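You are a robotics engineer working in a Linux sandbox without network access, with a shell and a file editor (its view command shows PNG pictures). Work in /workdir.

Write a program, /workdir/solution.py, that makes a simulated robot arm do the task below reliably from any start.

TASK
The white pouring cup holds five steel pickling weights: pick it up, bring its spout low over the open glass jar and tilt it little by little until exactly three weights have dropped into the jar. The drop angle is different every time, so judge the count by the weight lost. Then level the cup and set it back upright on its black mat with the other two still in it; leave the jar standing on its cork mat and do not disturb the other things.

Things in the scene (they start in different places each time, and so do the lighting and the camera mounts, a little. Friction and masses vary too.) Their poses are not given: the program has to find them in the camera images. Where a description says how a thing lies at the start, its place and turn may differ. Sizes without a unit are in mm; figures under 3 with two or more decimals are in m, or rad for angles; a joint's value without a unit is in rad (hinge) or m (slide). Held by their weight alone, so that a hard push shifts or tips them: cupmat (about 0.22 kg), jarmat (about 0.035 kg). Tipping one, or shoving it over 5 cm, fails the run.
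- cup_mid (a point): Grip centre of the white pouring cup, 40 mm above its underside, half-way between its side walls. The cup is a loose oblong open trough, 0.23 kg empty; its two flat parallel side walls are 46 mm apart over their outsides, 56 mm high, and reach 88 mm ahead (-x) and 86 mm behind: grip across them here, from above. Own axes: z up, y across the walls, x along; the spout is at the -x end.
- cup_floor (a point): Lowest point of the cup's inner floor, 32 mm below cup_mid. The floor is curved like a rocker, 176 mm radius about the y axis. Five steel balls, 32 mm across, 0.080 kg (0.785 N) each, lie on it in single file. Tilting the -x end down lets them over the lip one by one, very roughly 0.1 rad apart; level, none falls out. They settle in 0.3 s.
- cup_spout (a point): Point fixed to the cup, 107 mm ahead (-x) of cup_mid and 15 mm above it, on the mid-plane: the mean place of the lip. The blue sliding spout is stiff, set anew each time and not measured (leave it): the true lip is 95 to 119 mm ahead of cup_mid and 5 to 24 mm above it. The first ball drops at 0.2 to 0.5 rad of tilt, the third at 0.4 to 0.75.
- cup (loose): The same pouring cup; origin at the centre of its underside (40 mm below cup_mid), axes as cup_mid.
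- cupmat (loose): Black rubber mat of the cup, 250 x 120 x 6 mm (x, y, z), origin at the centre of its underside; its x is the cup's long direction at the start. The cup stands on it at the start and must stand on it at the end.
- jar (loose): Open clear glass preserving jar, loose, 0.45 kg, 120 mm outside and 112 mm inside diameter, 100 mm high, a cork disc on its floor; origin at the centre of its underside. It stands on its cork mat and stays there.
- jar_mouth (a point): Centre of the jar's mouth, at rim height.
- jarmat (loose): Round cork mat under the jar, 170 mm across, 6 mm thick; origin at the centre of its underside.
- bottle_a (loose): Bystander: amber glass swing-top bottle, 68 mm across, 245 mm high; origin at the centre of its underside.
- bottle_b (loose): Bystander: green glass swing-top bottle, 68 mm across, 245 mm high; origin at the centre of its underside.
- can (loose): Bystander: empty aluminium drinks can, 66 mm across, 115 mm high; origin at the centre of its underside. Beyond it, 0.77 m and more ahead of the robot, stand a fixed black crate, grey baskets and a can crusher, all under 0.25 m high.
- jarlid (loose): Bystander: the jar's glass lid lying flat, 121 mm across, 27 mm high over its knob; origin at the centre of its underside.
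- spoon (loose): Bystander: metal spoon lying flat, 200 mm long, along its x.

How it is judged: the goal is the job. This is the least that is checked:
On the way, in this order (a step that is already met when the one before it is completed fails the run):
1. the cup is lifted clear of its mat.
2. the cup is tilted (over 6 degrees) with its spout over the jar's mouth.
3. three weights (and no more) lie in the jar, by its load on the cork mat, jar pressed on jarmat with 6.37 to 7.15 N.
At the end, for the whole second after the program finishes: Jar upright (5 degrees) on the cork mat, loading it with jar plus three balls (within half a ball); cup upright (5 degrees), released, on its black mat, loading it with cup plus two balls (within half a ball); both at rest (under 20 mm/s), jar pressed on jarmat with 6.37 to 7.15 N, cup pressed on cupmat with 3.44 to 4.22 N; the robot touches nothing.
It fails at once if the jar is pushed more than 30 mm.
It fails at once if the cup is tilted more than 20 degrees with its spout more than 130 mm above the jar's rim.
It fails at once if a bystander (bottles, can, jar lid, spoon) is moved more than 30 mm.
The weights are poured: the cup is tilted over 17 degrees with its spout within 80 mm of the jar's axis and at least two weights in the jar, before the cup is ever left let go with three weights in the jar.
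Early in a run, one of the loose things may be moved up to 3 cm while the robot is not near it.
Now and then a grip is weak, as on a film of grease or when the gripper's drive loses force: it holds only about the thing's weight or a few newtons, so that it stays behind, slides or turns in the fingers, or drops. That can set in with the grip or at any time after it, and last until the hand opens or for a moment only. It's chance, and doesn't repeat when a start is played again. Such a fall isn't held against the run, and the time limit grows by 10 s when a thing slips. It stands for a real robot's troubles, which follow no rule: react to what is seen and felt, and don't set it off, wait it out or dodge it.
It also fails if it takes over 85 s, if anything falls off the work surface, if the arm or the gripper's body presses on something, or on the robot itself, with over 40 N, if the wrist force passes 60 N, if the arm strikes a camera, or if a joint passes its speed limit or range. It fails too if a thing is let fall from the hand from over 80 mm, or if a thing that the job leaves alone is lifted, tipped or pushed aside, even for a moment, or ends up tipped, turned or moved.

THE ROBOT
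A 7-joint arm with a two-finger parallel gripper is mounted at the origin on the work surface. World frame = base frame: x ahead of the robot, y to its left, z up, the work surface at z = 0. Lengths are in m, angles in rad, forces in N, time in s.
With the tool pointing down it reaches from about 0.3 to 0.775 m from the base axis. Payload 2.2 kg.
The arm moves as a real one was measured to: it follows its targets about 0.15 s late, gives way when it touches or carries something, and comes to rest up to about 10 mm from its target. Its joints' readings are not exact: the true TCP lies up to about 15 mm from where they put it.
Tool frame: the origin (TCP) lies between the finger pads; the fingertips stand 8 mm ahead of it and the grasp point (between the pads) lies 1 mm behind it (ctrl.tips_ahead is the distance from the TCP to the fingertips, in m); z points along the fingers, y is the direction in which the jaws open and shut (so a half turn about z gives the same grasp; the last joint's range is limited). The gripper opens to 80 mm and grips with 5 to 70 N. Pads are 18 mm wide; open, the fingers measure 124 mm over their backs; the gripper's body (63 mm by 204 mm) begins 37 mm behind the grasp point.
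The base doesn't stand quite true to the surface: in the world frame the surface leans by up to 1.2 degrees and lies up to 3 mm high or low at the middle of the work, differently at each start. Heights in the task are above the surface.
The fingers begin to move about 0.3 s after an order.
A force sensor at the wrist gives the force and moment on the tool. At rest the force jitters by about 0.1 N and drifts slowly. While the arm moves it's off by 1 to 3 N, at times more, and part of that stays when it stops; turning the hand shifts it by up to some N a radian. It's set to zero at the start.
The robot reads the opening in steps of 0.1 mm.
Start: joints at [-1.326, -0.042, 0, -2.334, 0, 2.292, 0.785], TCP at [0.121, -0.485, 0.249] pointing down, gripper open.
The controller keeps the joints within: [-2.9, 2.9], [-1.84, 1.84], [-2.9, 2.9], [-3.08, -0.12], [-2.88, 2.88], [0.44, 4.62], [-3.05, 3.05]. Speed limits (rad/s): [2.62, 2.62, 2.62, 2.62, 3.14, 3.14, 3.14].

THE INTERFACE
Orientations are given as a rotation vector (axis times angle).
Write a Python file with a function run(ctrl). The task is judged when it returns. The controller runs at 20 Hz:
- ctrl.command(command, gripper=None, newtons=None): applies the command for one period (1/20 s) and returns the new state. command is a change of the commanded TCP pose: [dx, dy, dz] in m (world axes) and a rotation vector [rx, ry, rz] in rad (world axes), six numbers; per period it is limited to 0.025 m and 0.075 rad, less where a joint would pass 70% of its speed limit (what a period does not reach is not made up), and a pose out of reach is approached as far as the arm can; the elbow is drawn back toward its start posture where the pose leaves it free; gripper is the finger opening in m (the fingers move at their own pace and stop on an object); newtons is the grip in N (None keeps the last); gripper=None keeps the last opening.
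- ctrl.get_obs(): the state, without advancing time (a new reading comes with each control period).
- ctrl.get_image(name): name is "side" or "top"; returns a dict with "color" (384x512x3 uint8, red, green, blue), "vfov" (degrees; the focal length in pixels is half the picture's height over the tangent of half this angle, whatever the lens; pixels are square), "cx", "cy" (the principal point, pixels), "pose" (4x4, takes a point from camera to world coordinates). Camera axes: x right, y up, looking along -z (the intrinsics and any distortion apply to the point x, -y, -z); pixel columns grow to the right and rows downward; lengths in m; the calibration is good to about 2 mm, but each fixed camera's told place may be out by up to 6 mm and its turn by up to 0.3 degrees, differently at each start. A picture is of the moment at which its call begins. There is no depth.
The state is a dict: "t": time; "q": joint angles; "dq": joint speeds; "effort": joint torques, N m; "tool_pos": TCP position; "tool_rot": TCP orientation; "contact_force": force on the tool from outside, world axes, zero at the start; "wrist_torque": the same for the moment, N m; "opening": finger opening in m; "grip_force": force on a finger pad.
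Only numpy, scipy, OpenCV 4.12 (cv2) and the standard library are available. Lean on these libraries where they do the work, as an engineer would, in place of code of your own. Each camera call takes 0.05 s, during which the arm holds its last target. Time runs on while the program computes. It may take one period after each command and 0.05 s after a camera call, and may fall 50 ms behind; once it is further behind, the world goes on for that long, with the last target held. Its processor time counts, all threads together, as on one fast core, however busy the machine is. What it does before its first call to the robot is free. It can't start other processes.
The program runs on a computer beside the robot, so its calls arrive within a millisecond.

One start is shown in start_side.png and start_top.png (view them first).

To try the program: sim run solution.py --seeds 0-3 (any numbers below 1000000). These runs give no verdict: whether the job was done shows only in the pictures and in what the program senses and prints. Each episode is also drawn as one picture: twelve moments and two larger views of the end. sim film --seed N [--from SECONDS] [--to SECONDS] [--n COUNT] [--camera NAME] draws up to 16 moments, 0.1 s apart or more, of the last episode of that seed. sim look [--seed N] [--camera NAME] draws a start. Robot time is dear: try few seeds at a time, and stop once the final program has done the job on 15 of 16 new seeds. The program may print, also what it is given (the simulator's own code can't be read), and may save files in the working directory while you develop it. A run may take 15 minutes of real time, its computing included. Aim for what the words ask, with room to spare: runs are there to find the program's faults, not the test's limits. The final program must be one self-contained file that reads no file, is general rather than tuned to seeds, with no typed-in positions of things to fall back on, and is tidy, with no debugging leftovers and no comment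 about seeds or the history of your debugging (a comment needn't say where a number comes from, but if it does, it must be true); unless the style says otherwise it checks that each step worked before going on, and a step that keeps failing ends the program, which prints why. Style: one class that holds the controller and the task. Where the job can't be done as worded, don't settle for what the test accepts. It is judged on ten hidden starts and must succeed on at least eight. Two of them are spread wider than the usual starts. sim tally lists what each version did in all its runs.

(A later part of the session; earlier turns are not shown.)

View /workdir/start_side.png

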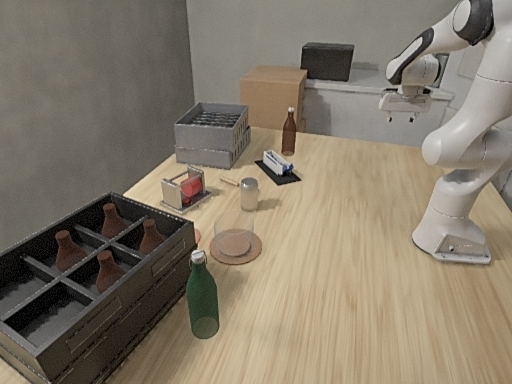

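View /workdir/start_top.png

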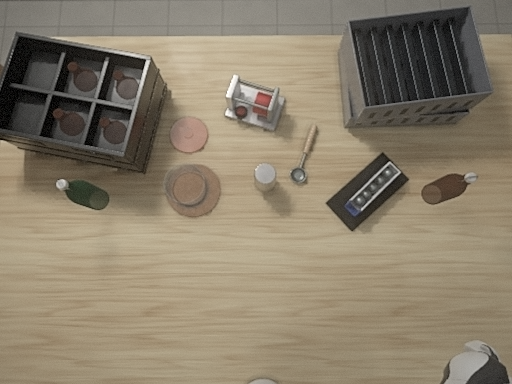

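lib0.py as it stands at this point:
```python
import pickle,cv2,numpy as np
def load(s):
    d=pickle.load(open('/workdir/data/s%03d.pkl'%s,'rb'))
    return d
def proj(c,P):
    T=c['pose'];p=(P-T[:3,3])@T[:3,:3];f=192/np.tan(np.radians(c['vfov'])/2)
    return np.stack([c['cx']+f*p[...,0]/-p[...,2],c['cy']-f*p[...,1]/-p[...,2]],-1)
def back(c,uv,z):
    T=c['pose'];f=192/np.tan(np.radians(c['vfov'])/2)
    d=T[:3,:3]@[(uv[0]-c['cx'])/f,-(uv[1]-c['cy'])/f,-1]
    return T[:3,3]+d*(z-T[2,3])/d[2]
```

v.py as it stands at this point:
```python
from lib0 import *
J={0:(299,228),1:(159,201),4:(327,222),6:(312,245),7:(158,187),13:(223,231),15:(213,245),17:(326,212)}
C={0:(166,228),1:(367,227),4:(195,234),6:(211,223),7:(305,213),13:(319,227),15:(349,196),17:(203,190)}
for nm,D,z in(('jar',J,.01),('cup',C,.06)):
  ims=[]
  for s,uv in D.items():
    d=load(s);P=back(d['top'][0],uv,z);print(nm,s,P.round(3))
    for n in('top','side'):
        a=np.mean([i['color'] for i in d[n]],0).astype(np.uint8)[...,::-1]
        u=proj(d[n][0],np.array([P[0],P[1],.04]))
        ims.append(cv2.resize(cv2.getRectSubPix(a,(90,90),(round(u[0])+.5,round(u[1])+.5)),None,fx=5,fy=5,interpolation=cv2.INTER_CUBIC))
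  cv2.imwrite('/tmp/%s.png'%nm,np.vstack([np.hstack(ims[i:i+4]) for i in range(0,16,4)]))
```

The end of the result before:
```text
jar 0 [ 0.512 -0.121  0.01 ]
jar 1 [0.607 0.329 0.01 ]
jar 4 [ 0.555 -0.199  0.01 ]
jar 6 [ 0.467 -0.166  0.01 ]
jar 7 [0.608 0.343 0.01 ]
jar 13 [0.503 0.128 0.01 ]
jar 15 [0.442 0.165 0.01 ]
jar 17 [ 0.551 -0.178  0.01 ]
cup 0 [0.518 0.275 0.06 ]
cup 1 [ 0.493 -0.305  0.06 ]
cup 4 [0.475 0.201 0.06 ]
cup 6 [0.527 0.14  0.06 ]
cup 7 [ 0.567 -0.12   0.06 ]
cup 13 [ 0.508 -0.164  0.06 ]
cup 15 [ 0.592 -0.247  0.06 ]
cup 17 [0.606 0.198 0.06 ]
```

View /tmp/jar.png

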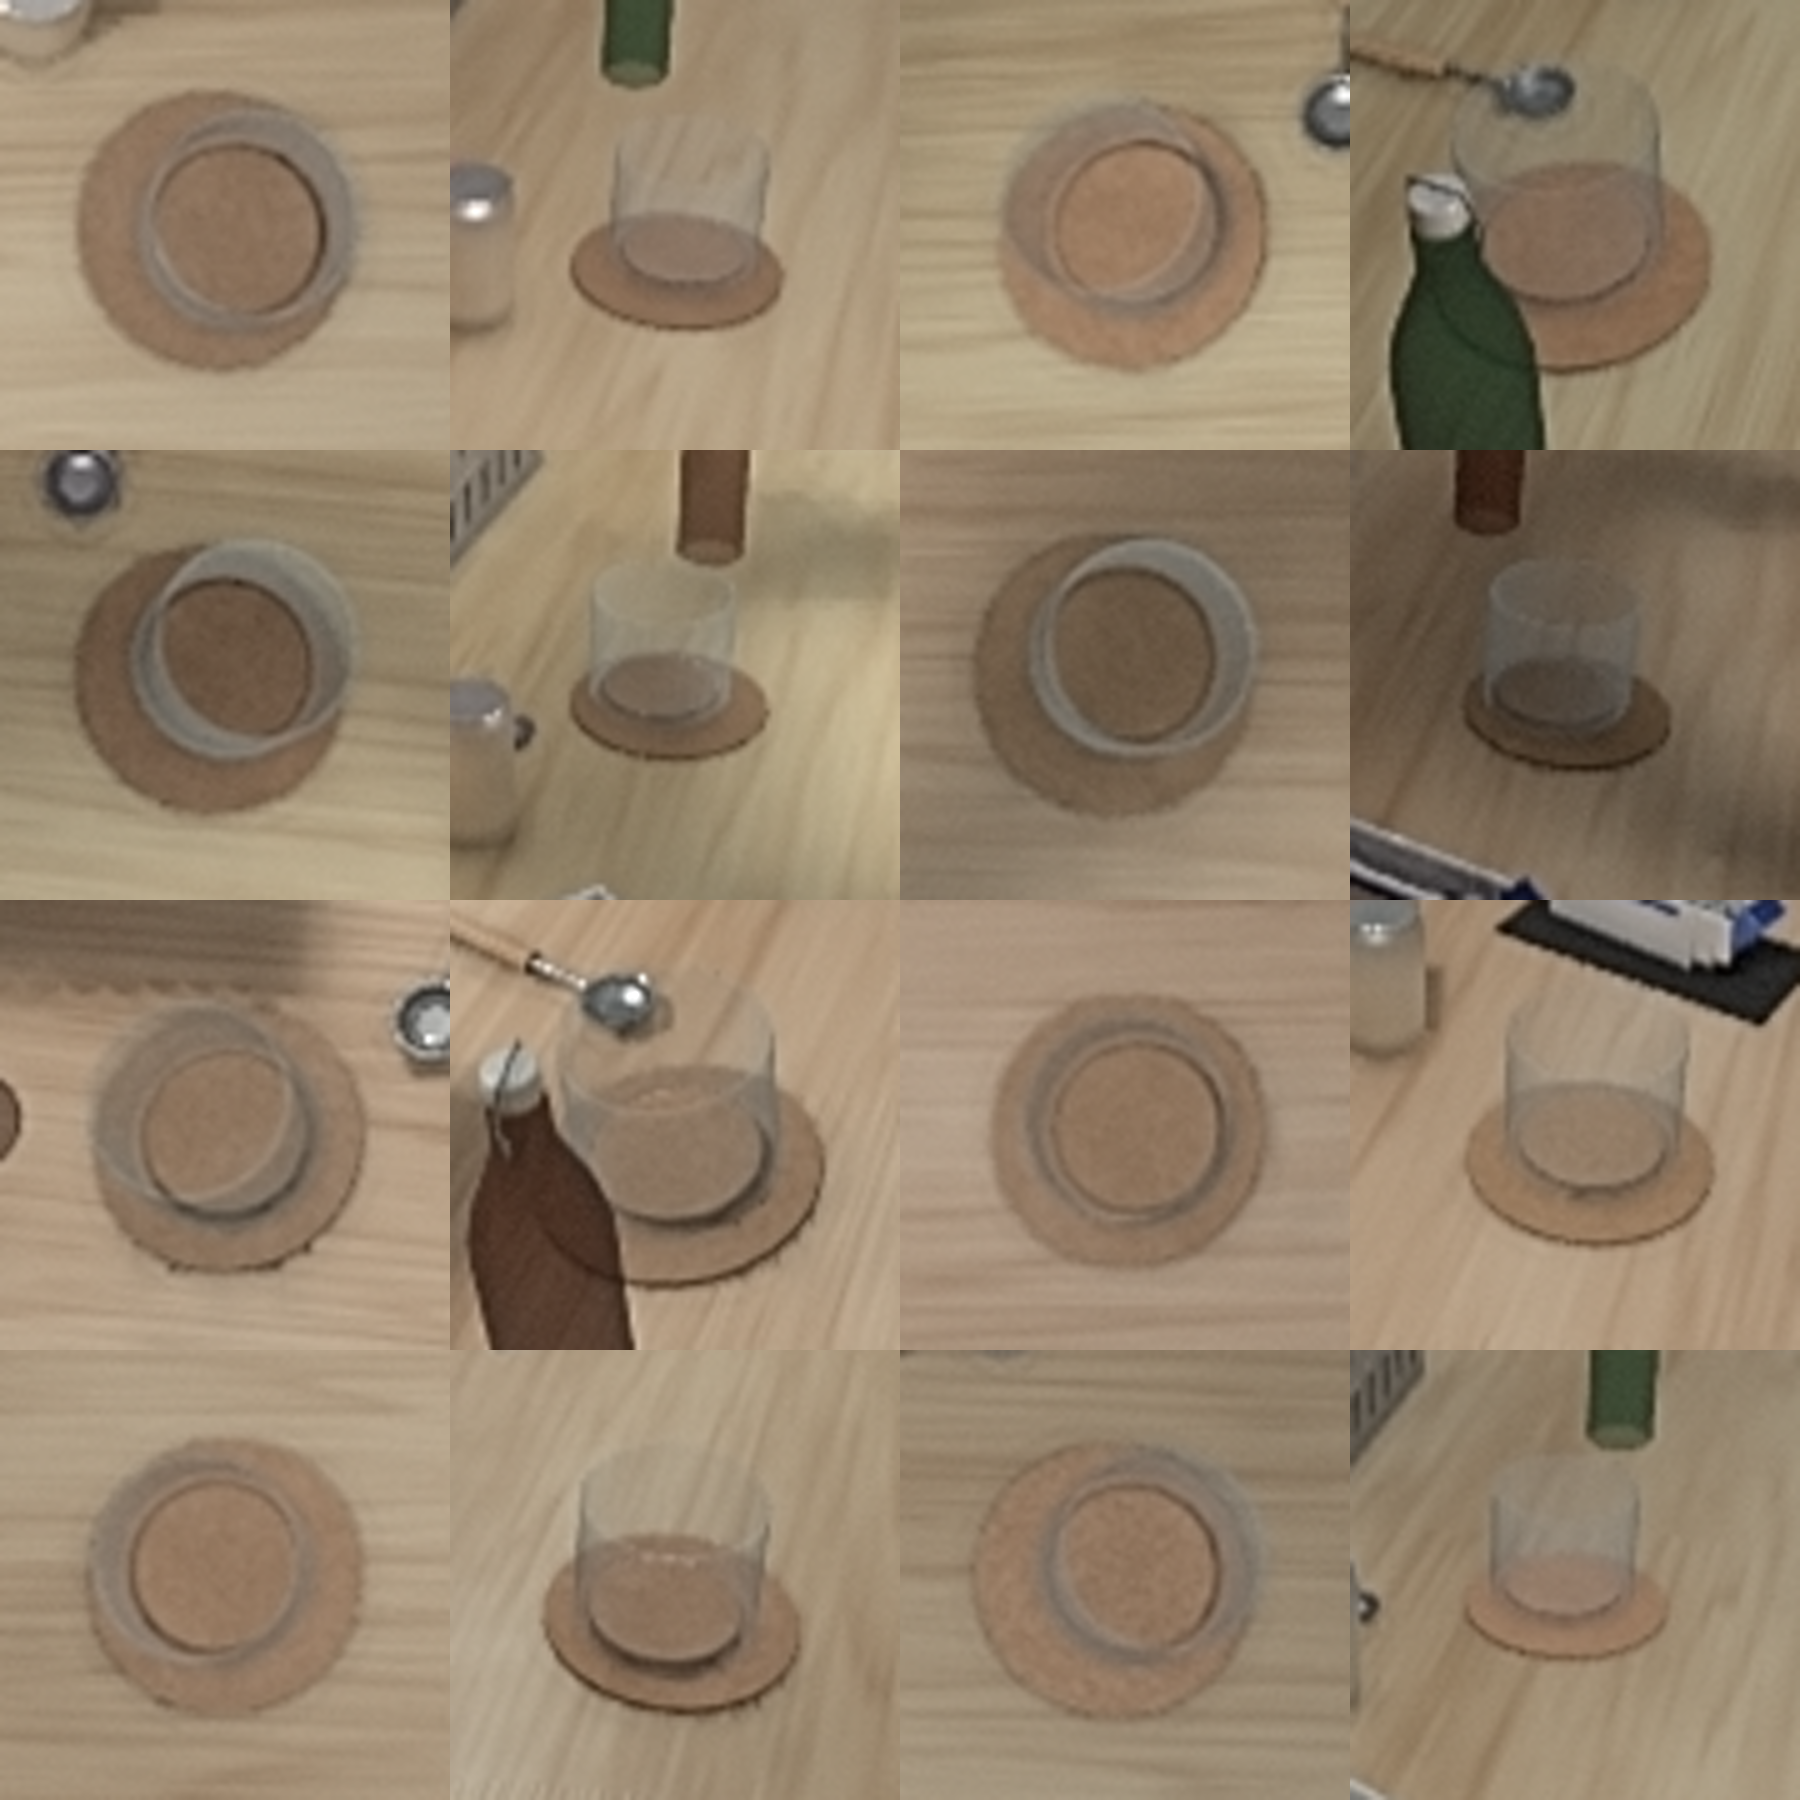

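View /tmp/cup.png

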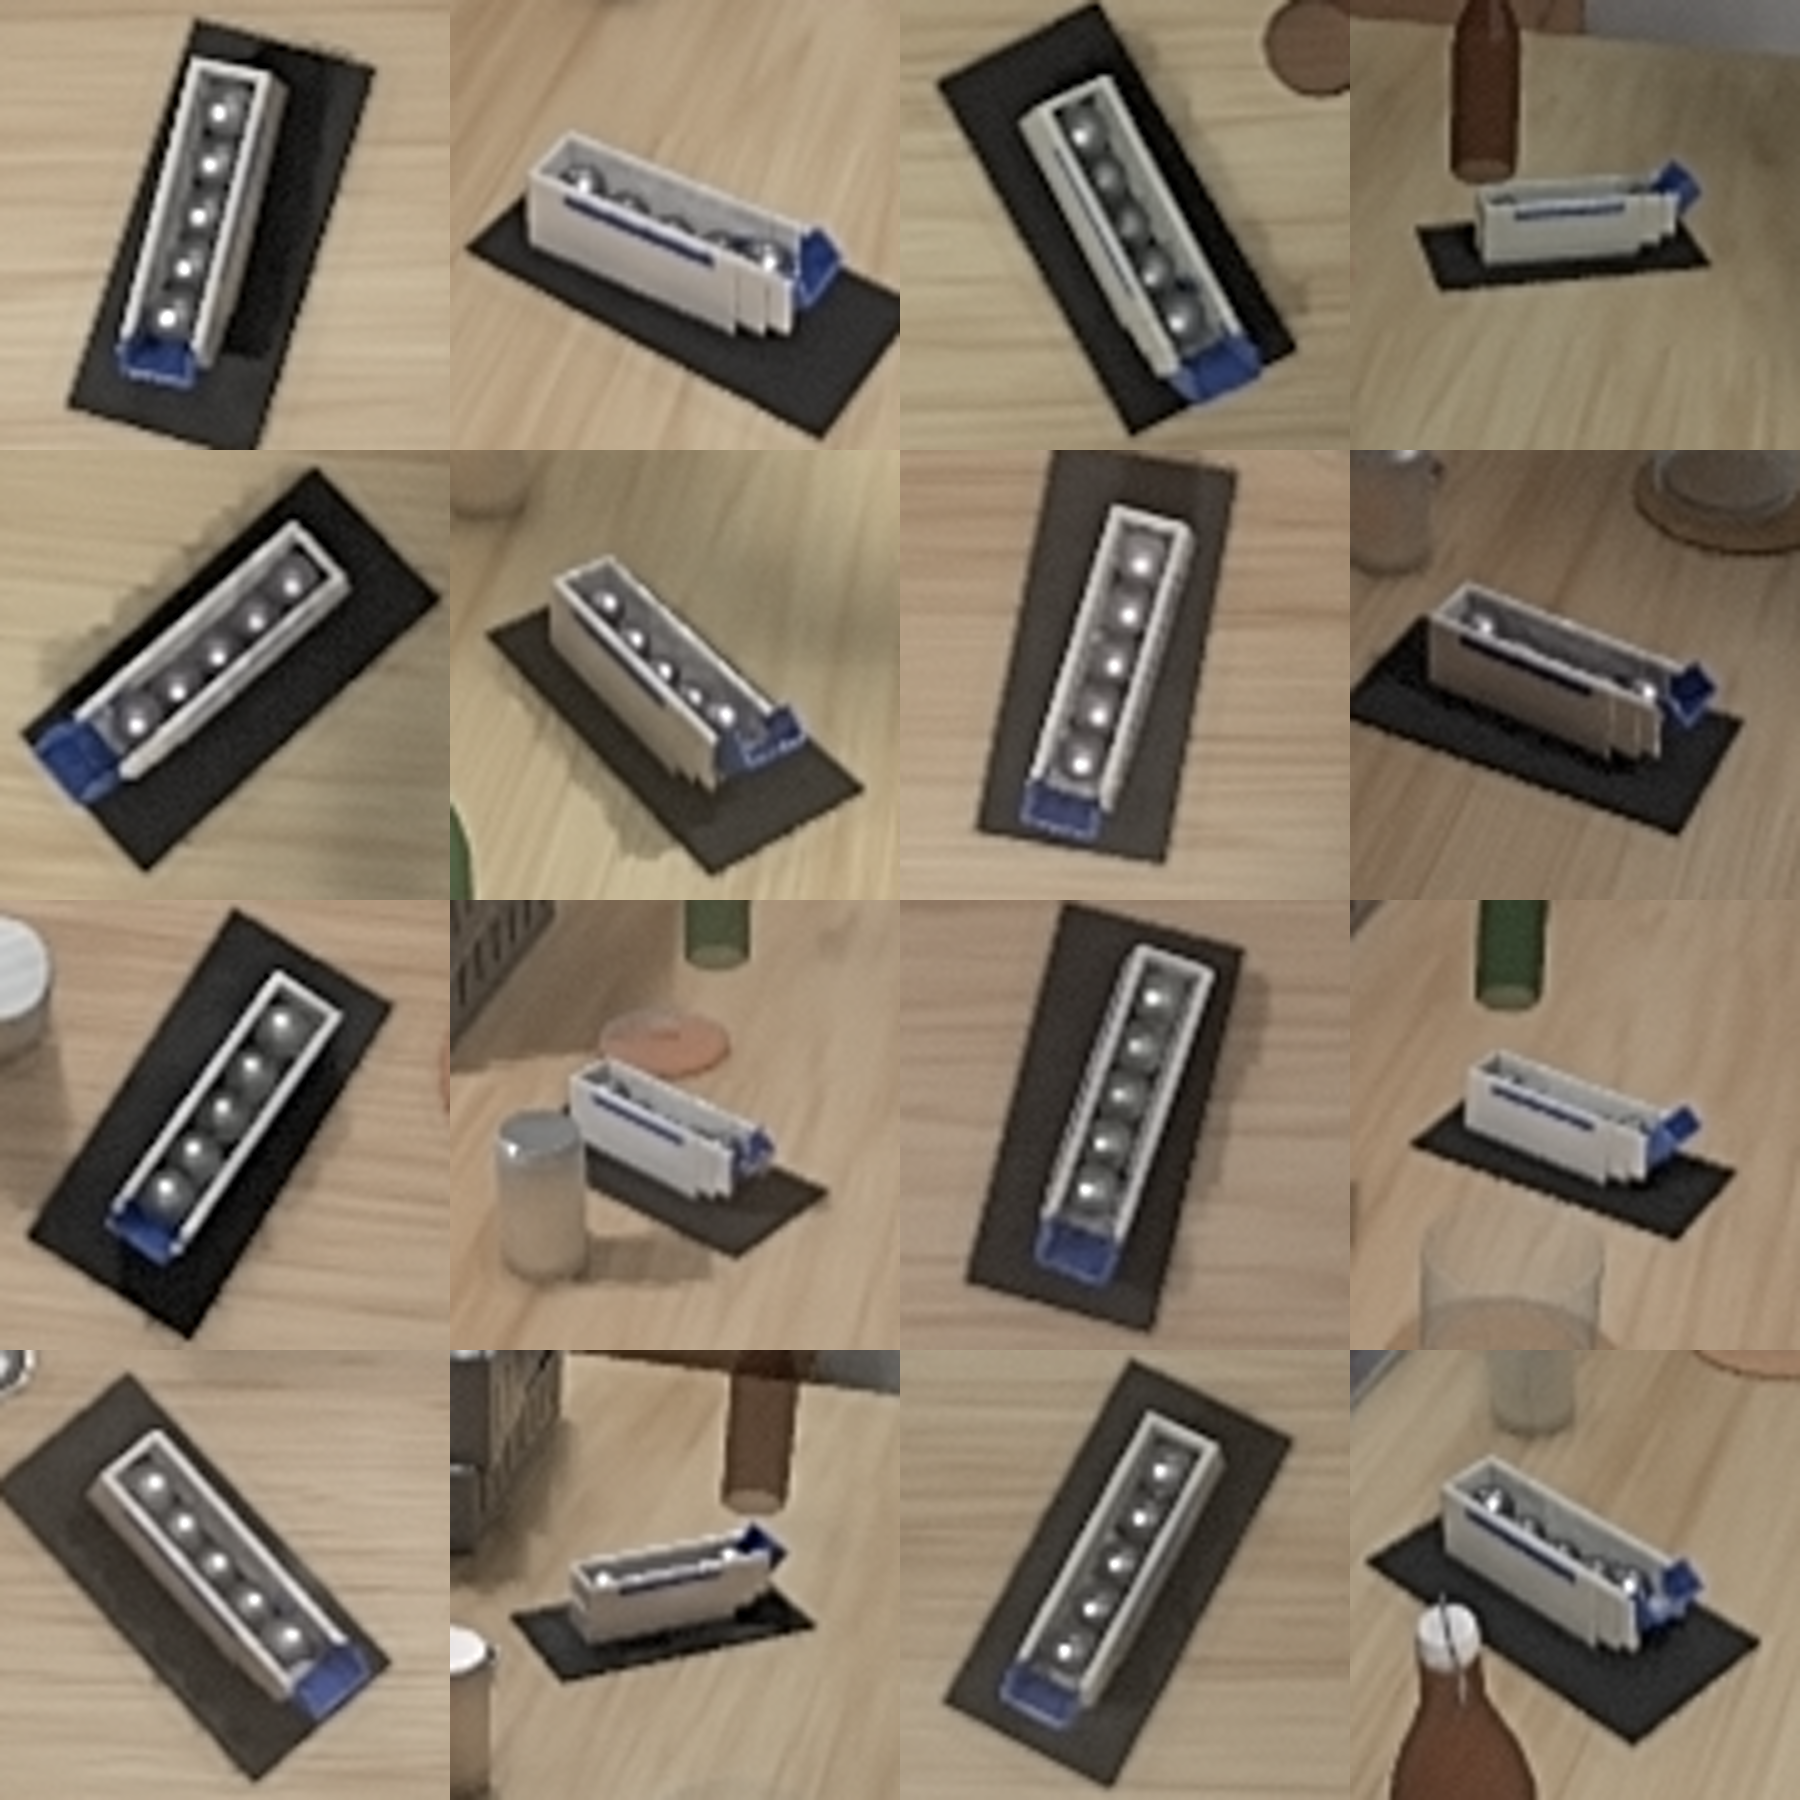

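```bash
cd /workdir; cat > v.py <<'E'
from lib0 import *
def rect(c,img,z,step=.002):
    xs=np.arange(.25,.85,step);ys=np.arange(-.65,.65,step)
    X,Y=np.meshgrid(xs,ys,indexing='ij')
    uv=proj(c,np.stack([X,Y,np.full_like(X,z)],-1)).astype(np.float32)
    return cv2.remap(img,uv[...,0],uv[...,1],cv2.INTER_LINEAR)
rows=[]
for s in (0,4,6,7,13,14,18):
    d=load(s);a=np.mean([i['color'] for i in d['top']],0).astype(np.float32)
    L=np.log(rect(d['top'][0],a,.006)+8)
    f=[L[...,0]-L[...,1],L[...,1]-L[...,2],L.mean(-1)]
    rows.append(np.hstack([np.clip(128+(x-np.median(x))*k,0,255) for x,k in zip(f,(700,700,200))])[30:270])
cv2.imwrite('/tmp/a.png',np.vstack(rows).astype(np.uint8))
E
python3 v.py
```

View /tmp/a.png

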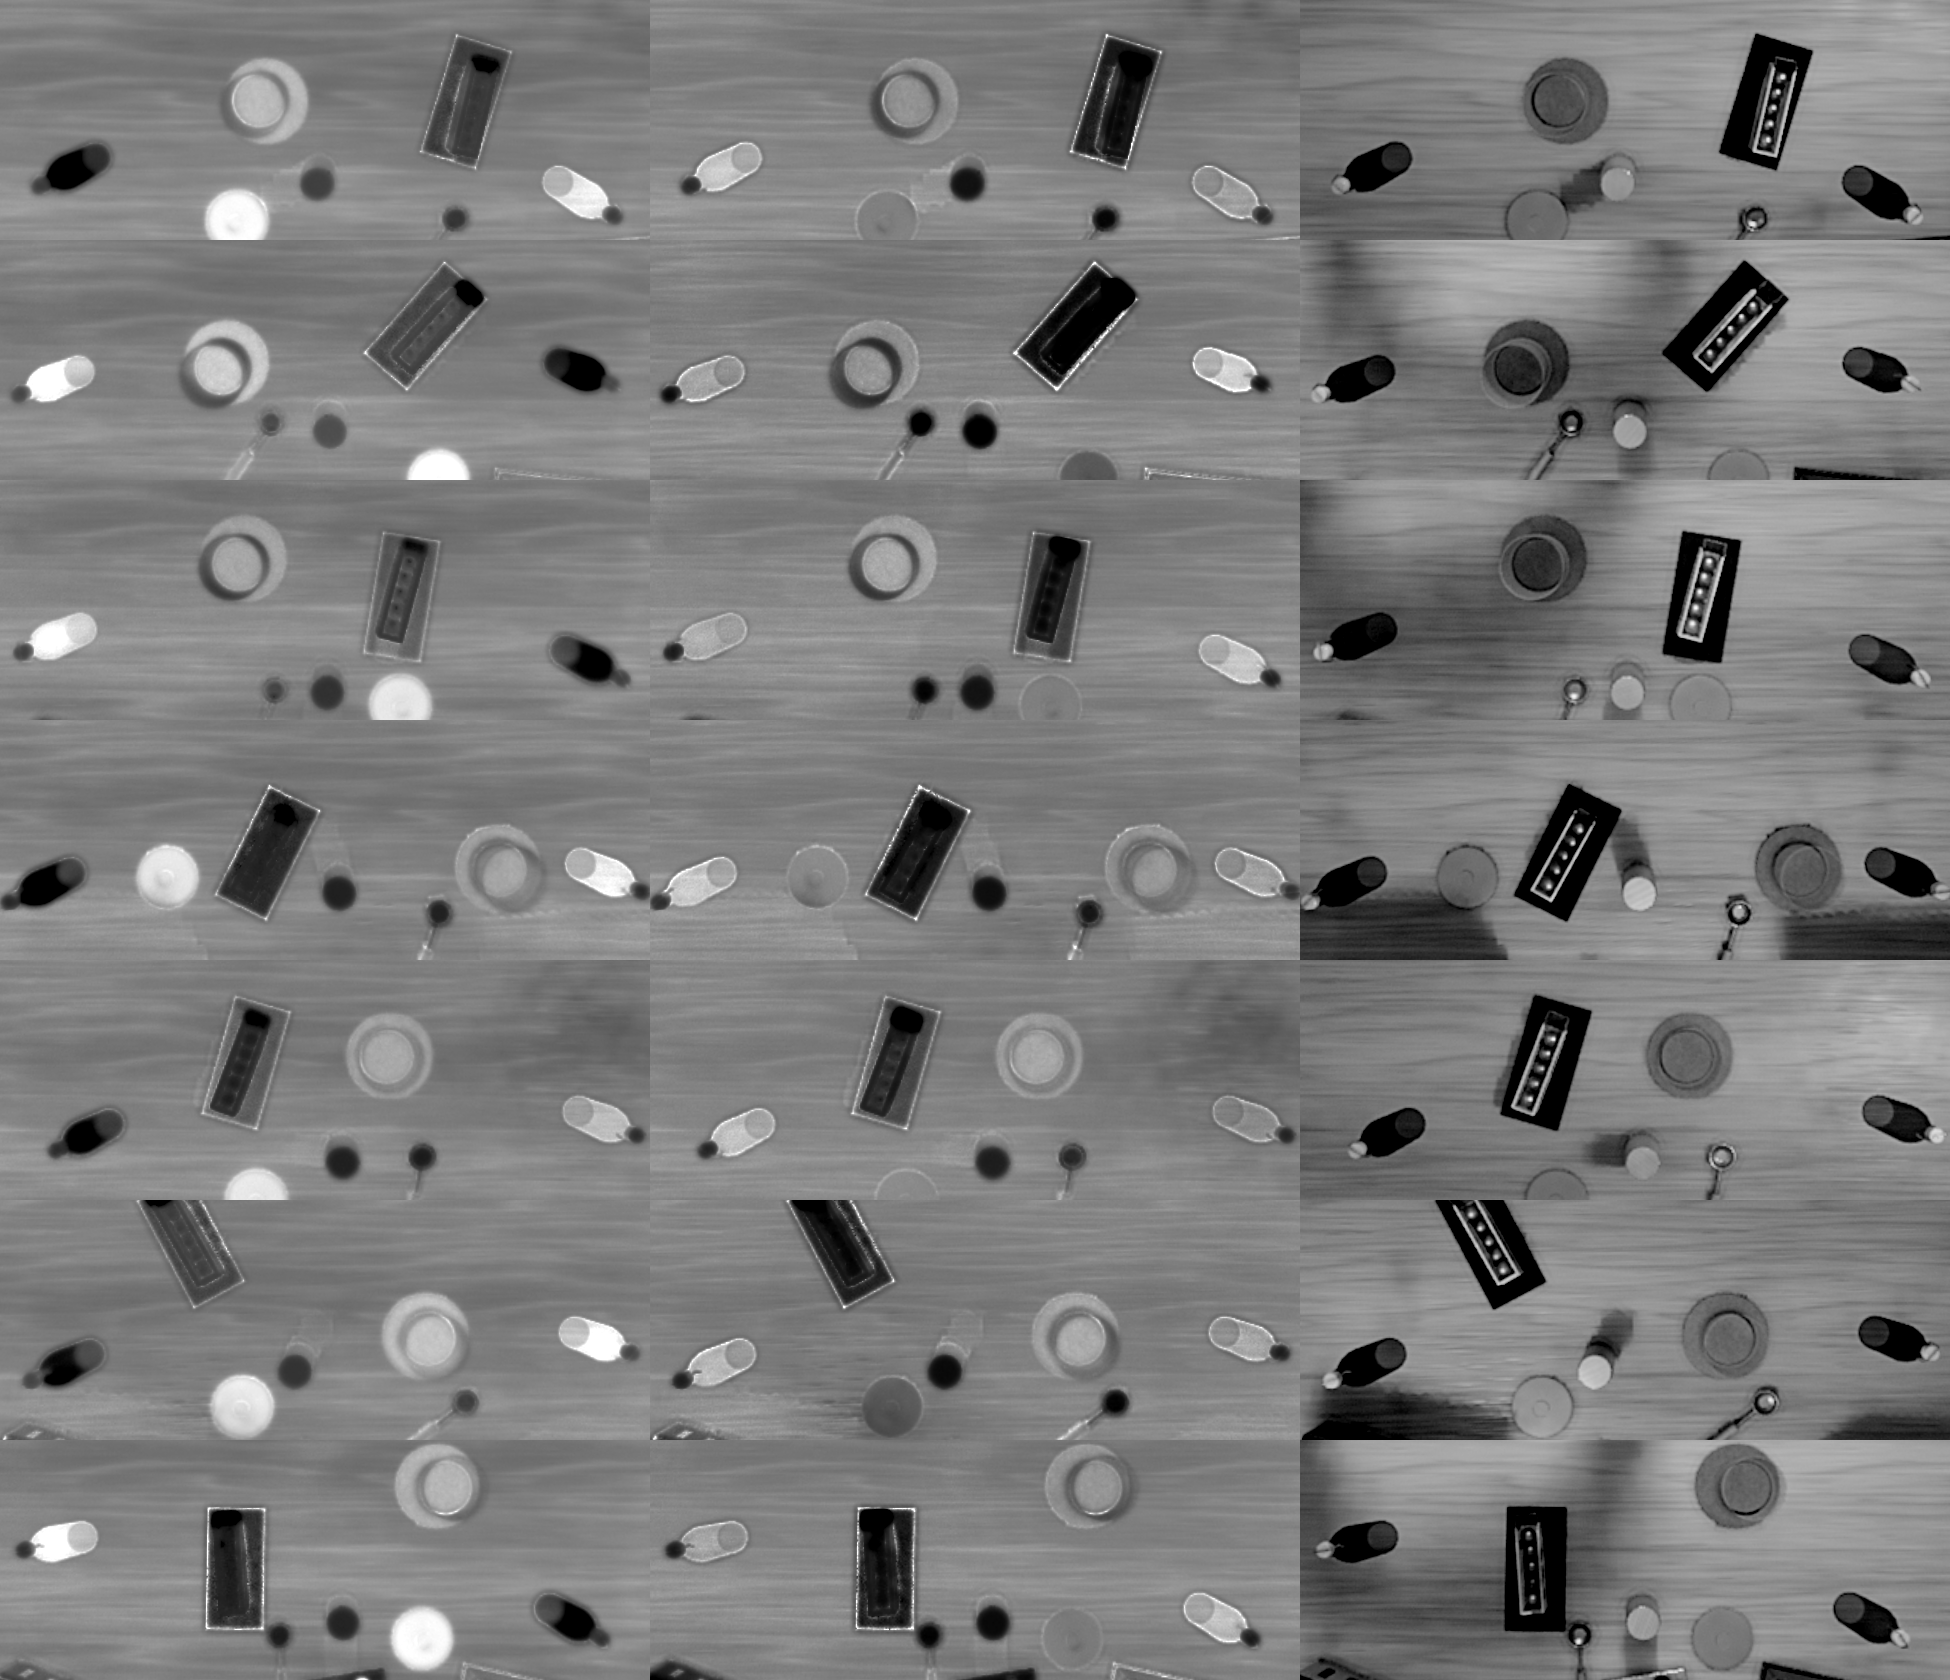

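```bash
cd /workdir; cat > vis.py <<'E'
import cv2
import numpy as np
from scipy.ndimage import map_coordinates
from scipy.optimize import minimize
from scipy.spatial.transform import Rotation as Rot

MAT_TOP = 0.006
CUP_HEIGHT = 0.056
CUP_HALF = 0.023
CUP_AHEAD, CUP_BEHIND = 0.088, 0.086
MAT_HALF = np.array([0.125, 0.060])
CAN_R, CAN_HEIGHT = 0.033, 0.115
BOTTLE_R, BOTTLE_HEIGHT = 0.034, 0.245
STEP = 0.003
GRID = np.stack(np.meshgrid(np.arange(0.12, 0.86, STEP), np.arange(-0.72, 0.72, STEP), indexing="ij"), -1)


def make_view(shots):
    cam = shots[0]
    rgb = np.mean([s["color"] for s in shots], 0, dtype=np.float32)
    r, g, b = cv2.split(cv2.log(rgb + 8))
    return dict(pose=cam["pose"], centre=np.array([cam["cx"], cam["cy"]]), rgb=rgb,
                focal=rgb.shape[0] / 2 / np.tan(np.radians(cam["vfov"]) / 2),
                red=r - g, warm=g - b, blue=b - r, light=(r + g + b) / 3)


def project(view, points):
    p = (points - view["pose"][:3, 3]) @ view["pose"][:3, :3]
    return view["centre"] + view["focal"] * p[..., :2] / p[..., 2:] * [-1, 1]


def at_height(xy, z):
    return np.concatenate([xy, np.full(xy.shape[:-1] + (1,), z)], -1)


def sample(view, channel, points):
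    uv = project(view, points)
    return map_coordinates(view[channel], [uv[..., 1], uv[..., 0]], order=1, mode="nearest")


def plan_view(view, channel, z):
    uv = project(view, at_height(GRID, z)).astype(np.float32)
    return cv2.remap(view[channel], uv, None, cv2.INTER_LINEAR, borderMode=cv2.BORDER_REPLICATE)


def unit(angle):
    return np.stack([np.cos(angle), np.sin(angle)], -1)


def placed(poses, xy):
    """Points xy (N x 2) of a body put at each pose (x, y, yaw)."""
    poses = np.asarray(poses)[..., None, :]
    return poses[..., :2] + unit(poses[..., 2]) * xy[:, :1] + unit(poses[..., 2] + np.pi / 2) * xy[:, 1:]


def disc_scores(view, channel, z, radius, contrast):
    img = cv2.GaussianBlur(plan_view(view, channel, z), (0, 0), 0.8) / contrast
    grad = [cv2.Sobel(img, cv2.CV_32F, 0, 1) / 4, cv2.Sobel(img, cv2.CV_32F, 1, 0) / 4]
    norm = np.sqrt(1 + grad[0] ** 2 + grad[1] ** 2)
    n = int(radius / STEP) + 3
    offsets = np.mgrid[-n:n + 1, -n:n + 1]
    dist = np.hypot(*offsets) + 1e-6
    ring = np.exp(-0.5 * ((dist - radius / STEP) / 0.7) ** 2)
    return sum(cv2.filter2D(g / norm, -1, (-o / dist * ring / ring.sum()).astype(np.float32)) for g, o in zip(grad, offsets))


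def peak(scores):
    i = np.unravel_index(np.argmax(scores), scores.shape)
    return GRID[i].copy(), float(scores[i])


def best_pose(score, candidates):
    start = candidates[np.argmax(score(candidates))]
    simplex = start + np.vstack([np.zeros(3), np.diag([0.002, 0.002, 0.02])])
    fit = minimize(lambda p: -score(p), start, method="Nelder-Mead",
                   options=dict(initial_simplex=simplex, xatol=3e-4, fatol=1e-3))
    return fit.x, -fit.fun


def pose_grid(xs, ys, yaws):
    return np.stack(np.meshgrid(xs, ys, yaws), -1).reshape(-1, 3)


def find_jar(top):
    floor = disc_scores(top, "red", 0.014, 0.052, 0.02)
    mat = disc_scores(top, "red", MAT_TOP, 0.085, 0.02)
    near = cv2.getStructuringElement(cv2.MORPH_ELLIPSE, (25, 25))
    _, score = peak(floor + cv2.dilate(mat, near))
    return peak(floor + cv2.dilate(mat, near)), peak(mat), floor.max()


def find_cup(top, z=MAT_TOP + CUP_HEIGHT):
    blue = cv2.GaussianBlur(plan_view(top, "blue", z), (0, 0), 2.5)
    spout, strength = peak(blue)
    along = np.linspace(-0.075, 0.08, 20)
    wall = CUP_HALF - 0.002
    rim = np.array([(x, s * wall) for x in along for s in (-1, 1)] + [(CUP_BEHIND - 0.002, y) for y in np.linspace(-0.012, 0.012, 8)])
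    out = np.array([(0, s) for x in along for s in (-1, 1)] + [(1, 0)] * 8) * 0.005

    def score(poses):
        on, outside, inside = (sample(top, "light", at_height(placed(poses, rim + k * out), z)) for k in (0, 1, -1))
        return (np.tanh((on - inside) / 0.6) + np.tanh((on - outside) / 0.6)).mean(-1) / 2

    g = pose_grid(np.arange(0.085, 0.115, 0.004), np.arange(-0.006, 0.007, 0.003), np.arange(-np.pi, np.pi, 0.04))
    g[:, :2] = spout + unit(g[:, 2]) * g[:, :1] + unit(g[:, 2] + np.pi / 2) * g[:, 1:2]
    pose, quality = best_pose(score, g)
    xs = np.arange(0.09, 0.135, 0.001)
    prof = sample(top, "blue", at_height(placed(pose, np.stack([-xs, 0 * xs], 1)), z - 0.002))
    lip = xs[np.argmin(np.gradient(prof))]
    return pose, quality, strength, lip


def find_mat(top, near):
    t = np.linspace(-0.9, 0.9, 14)
    edge = np.array([p for s in (-1, 1) for u in t for p in ((u, s), (s, u))])
    out = np.where(np.abs(edge) == 1, edge, 0) * 0.004
    edge = edge * MAT_HALF

    def score(poses):
        inside, outside = (sample(top, "light", at_height(placed(poses, edge + k * out), MAT_TOP)) for k in (-1, 1))
        return np.tanh(outside - inside).mean(-1)

    d = np.arange(-0.04, 0.041, 0.005)
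    return best_pose(score, near + pose_grid(d, d, np.arange(-0.18, 0.19, 0.06)))


def find_can(top):
    s = disc_scores(top, "warm", CAN_HEIGHT, CAN_R - 0.002, -0.05)
    return peak(s)


def find_bottles(top):
    caps = disc_scores(top, "warm", BOTTLE_HEIGHT - 0.005, 0.014, -0.1)
    out = []
    for sign in (1, -1):
        base = disc_scores(top, "light", 0.002, BOTTLE_R, -0.1)
        tint = 0
        for z in (0.05, 0.1, 0.15):
            red = plan_view(top, "red", z)
            tint = tint + np.tanh(sign * (cv2.blur(red, (9, 9)) - np.median(red)) / 0.15) / 3
        out.append(peak(caps + base + tint))
    return out
E
cat > t1.py <<'E'
from lib0 import *
from vis import *
import time,sys
ims=[]
np.set_printoptions(precision=3,suppress=True)
for s in range(22):
    d=load(s);t=time.process_time();top=make_view(d['top']);side=make_view(d['side'])
    (j,js),(m,ms),fm=find_jar(top);t1=time.process_time()
    c,q,b,lip=find_cup(top);t2=time.process_time()
    mat,mq=find_mat(top,c);t3=time.process_time()
    can,cq=find_can(top);bs=find_bottles(top);t4=time.process_time()
    def cl(p,r):
        v=p-c[:2];l=np.abs([v@unit(c[2]),v@unit(c[2]+np.pi/2)])-[.0315,.102]
        return np.linalg.norm(np.maximum(l,0))-r
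    print(s,'jar',j,'%.2f'%js,(j-m)*1000,'%.2f'%ms,'cup',c,'%.2f %.2f %.3f'%(q,b,lip),'mat',mat-c,'%.2f'%mq,'can',can,'%.2f'%cq,[(np.round(p,2).tolist(),round(v,2)) for p,v in bs],'clear',np.array([cl(can,.033),cl(j,.06),min(cl(p,.034) for p,_ in bs)]))
    row=[]
    for v in (top,side):
        im=cv2.resize(v['rgb'].astype(np.uint8)[...,::-1],None,fx=2,fy=2,interpolation=cv2.INTER_CUBIC)
        def dr(P,col): cv2.polylines(im,[np.round((project(v,P)*2+.5)*16).astype(np.int32)],True,col,1,cv2.LINE_AA,4)
        a=unit(np.linspace(0,6.28,40))
        dr(at_height(j+a*.06,.106),(255,0,0));dr(at_height(can+a*.033,.115),(255,0,0))
        for p,_ in bs: dr(at_height(p+a*.034,0),(0,255,255))
        R=np.array([[-1,-1],[1,-1],[1,1],[-1,1]])
        dr(at_height(placed(c,R*[.087,.023]),.062),(0,0,255));dr(at_height(placed(mat,R*MAT_HALF),.006),(0,255,0))
        row.append(im[230:630,130:900] if v is top else im[260:660,350:780])
    ims.append(np.hstack(row))
print(t1-t,t2-t1,t3-t2,t4-t3)
cv2.imwrite('/tmp/a.png',np.vstack([np.hstack(ims[i:i+2]) for i in range(0,10,2)]))
E
python3 t1.py
```

View /tmp/a.png

```text
0 jar [ 0.513 -0.138] 1.39 [  3. -21.] 0.58 cup [ 0.523  0.285 -0.228] 0.86 0.61 0.095 mat [-0.011 -0.004 -0.072] 0.87 can [ 0.651 -0.015] 0.79 [([0.68, 0.47], 1.55), ([0.63, -0.46], 1.86)] clear [0.195 0.257 0.1  ]
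1 jar [0.627 0.342] 1.47 [21. 15.] 0.82 cup [ 0.49  -0.309  0.393] 0.72 0.62 0.109 mat [ 0.01  -0.001  0.033] 0.88 can [0.651 0.015] 0.79 [([0.6, -0.45], 1.83), ([0.58, 0.53], 1.75)] clear [0.244 0.504 0.04 ]
2 jar [ 0.513 -0.063] 1.49 [-3. -3.] 0.83 cup [ 0.56   0.191 -0.335] 0.83 0.61 0.124 mat [-0.004 -0.     0.016] 0.93 can [0.69  0.009] 0.77 [([0.53, -0.44], 1.81), ([0.45, 0.2], 1.94)] clear [0.12  0.094 0.037]
3 jar [0.495 0.213] 1.50 [6. 3.] 0.80 cup [ 0.571 -0.158 -0.012] 0.70 0.61 0.117 mat [0.009 0.002 0.019] 0.85 can [ 0.693 -0.009] 0.79 [([0.61, 0.53], 1.47), ([0.46, -0.13], 1.63)] clear [0.068 0.212 0.047]
4 jar [ 0.57  -0.216] 1.53 [ 18. -21.] 0.67 cup [ 0.488  0.206 -0.737] 0.75 0.71 0.117 mat [-0.007 -0.006  0.013] 0.89 can [0.666 0.009] 0.84 [([0.58, -0.5], 1.78), ([0.56, 0.47], 1.85)] clear [0.2   0.29  0.133]
5 jar [ 0.78  -0.228] 1.29 [ 171. -369.] 0.59 cup [ 0.576 -0.085  0.209] 0.72 0.61 0.130 mat [-0.008 -0.005  0.016] 0.89 can [0.738 0.075] 0.74 [([0.58, 0.49], 1.32), ([0.47, -0.09], 1.93)] clear [0.129 0.1   0.043]
6 jar [ 0.48  -0.177] 1.28 [-258. -300.] 0.42 cup [ 0.534  0.145 -0.263] 0.75 0.27 0.112 mat [0.009 0.007 0.096] 0.70 can [0.708 0.003] 0.74 [([0.61, -0.49], 1.85), ([0.65, 0.48], 1.69)] clear [0.14  0.163 0.218]
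7 jar [ 0.612 -0.309] 1.03 [   9. -654.] 0.43 cup [ 0.572 -0.119 -0.506] 0.93 0.64 0.124 mat [0.002 0.004 0.05 ] 0.89 can [0.63  0.024] 0.77 [([0.6, 0.51], 1.4), ([0.62, -0.51], 1.8)] clear [0.019 0.045 0.262]
8 jar [0.756 0.219] 1.16 [300. 468.] 0.50 cup [ 0.501  0.17  -0.179] 0.73 0.56 0.117 mat [0.001 0.005 0.064] 0.90 can [ 0.699 -0.021] 0.78 [([0.61, 0.51], 1.82), ([0.41, 0.16], 1.81)] clear [0.171 0.151 0.022]
9 jar [0.561 0.249] 1.37 [-3.  6.] 0.87 cup [ 0.548 -0.077  0.396] 0.76 0.52 0.117 mat [ 0.001 -0.     0.099] 0.90 can [0.708 0.021] 0.78 [([0.59, -0.48], 1.65), ([0.45, -0.1], 2.03)] clear [0.121 0.161 0.032]
10 jar [ 0.54  -0.234] 1.29 [-6. -6.] 0.61 cup [ 0.504  0.159 -0.19 ] 0.81 0.33 0.126 mat [-0.01  -0.005 -0.016] 0.75 can [0.693 0.   ] 0.77 [([0.51, -0.51], 1.76), ([0.41, 0.17], 1.48)] clear [0.152 0.228 0.034]
11 jar [ 0.399 -0.189] 1.60 [0. 3.] 0.86 cup [ 0.527  0.189 -0.194] 0.75 0.57 0.093 mat [-0.001  0.002 -0.031] 0.90 can [0.636 0.033] 0.79 [([0.62, -0.46], 1.75), ([0.43, 0.18], 1.93)] clear [0.077 0.235 0.03 ]
12 jar [0.546 0.153] 1.50 [9. 9.] 0.81 cup [ 0.603 -0.292 -0.106] 0.84 0.61 0.130 mat [-0.007  0.01   0.069] 0.90 can [ 0.645 -0.003] 0.78 [([0.61, 0.51], 1.75), ([0.49, -0.25], 1.69)] clear [0.157 0.283 0.053]
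13 jar [0.504 0.12 ] 1.26 [ 3. -9.] 0.70 cup [ 0.523 -0.165 -0.365] 0.74 0.39 0.118 mat [-0.009  0.006  0.084] 0.77 can [0.69  0.033] 0.73 [([0.62, 0.51], 1.3), ([0.43, -0.11], 1.8)] clear [0.12  0.121 0.043]
14 jar [0.594 0.216] 1.37 [15. 18.] 0.72 cup [ 0.391 -0.264  0.516] 0.85 0.84 0.123 mat [-0.    -0.006 -0.023] 0.81 can [ 0.306 -0.297] 0.80 [([0.57, 0.5], 1.72), ([0.32, -0.28], 1.64)] clear [0.026 0.378 0.002]
15 jar [0.45  0.177] 1.35 [9. 9.] 0.65 cup [ 0.596 -0.245  0.702] 0.80 0.39 0.110 mat [0.001 0.01  0.012] 0.70 can [0.696 0.036] 0.76 [([0.57, -0.5], 1.31), ([0.51, -0.27], 1.65)] clear [0.198 0.28  0.017]
16 jar [0.534 0.213] 1.47 [-6.  6.] 0.65 cup [ 0.63  -0.296 -0.024] 0.84 0.61 0.110 mat [-0.007  0.005  0.069] 0.91 can [0.714 0.03 ] 0.80 [([0.55, 0.52], 1.83), ([0.51, -0.26], 1.69)] clear [0.197 0.352 0.052]
17 jar [ 0.561 -0.198] 1.45 [ 12. -21.] 0.68 cup [ 0.613  0.199 -0.449] 0.80 0.27 0.103 mat [ 0.001  0.006 -0.004] 0.75 can [0.702 0.003] 0.74 [([0.56, 0.49], 1.34), ([0.57, -0.52], 1.86)] clear [0.105 0.233 0.165]
18 jar [0.405 0.246] 1.43 [ 3. 24.] 0.74 cup [ 0.557 -0.184  0.063] 0.69 0.69 0.112 mat [ 0.01   0.003 -0.079] 0.93 can [0.648 0.033] 0.80 [([0.5, -0.49], 1.68), ([0.45, -0.17], 1.75)] clear [0.098 0.289 0.041]
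19 jar [0.606 0.342] 1.29 [ 9. 15.] 0.66 cup [ 0.584 -0.233 -0.61 ] 0.89 0.52 0.107 mat [-0.011 -0.002  0.019] 0.86 can [ 0.699 -0.015] 0.81 [([0.61, -0.5], 1.49), ([0.59, 0.51], 1.58)] clear [0.109 0.413 0.146]
20 jar [0.477 0.138] 1.53 [18. 12.] 0.67 cup [ 0.498 -0.272  0.165] 0.74 0.11 0.105 mat [ 0.002 -0.003  0.043] 0.61 can [ 0.657 -0.018] 0.78 [([0.62, 0.48], 1.84), ([0.58, -0.52], 1.32)] clear [0.174 0.246 0.124]
21 jar [ 0.486 -0.252] 1.53 [ 18. -18.] 0.84 cup [ 0.633  0.218 -0.364] 0.82 0.32 0.110 mat [-0.002  0.006 -0.099] 0.73 can [0.684 0.03 ] 0.80 [([0.6, 0.54], 1.53), ([0.53, -0.44], 1.69)] clear [0.067 0.33  0.185]
0.06669620099999918 0.16841150299999974 0.04449008799999987 0.1593156810000007
```

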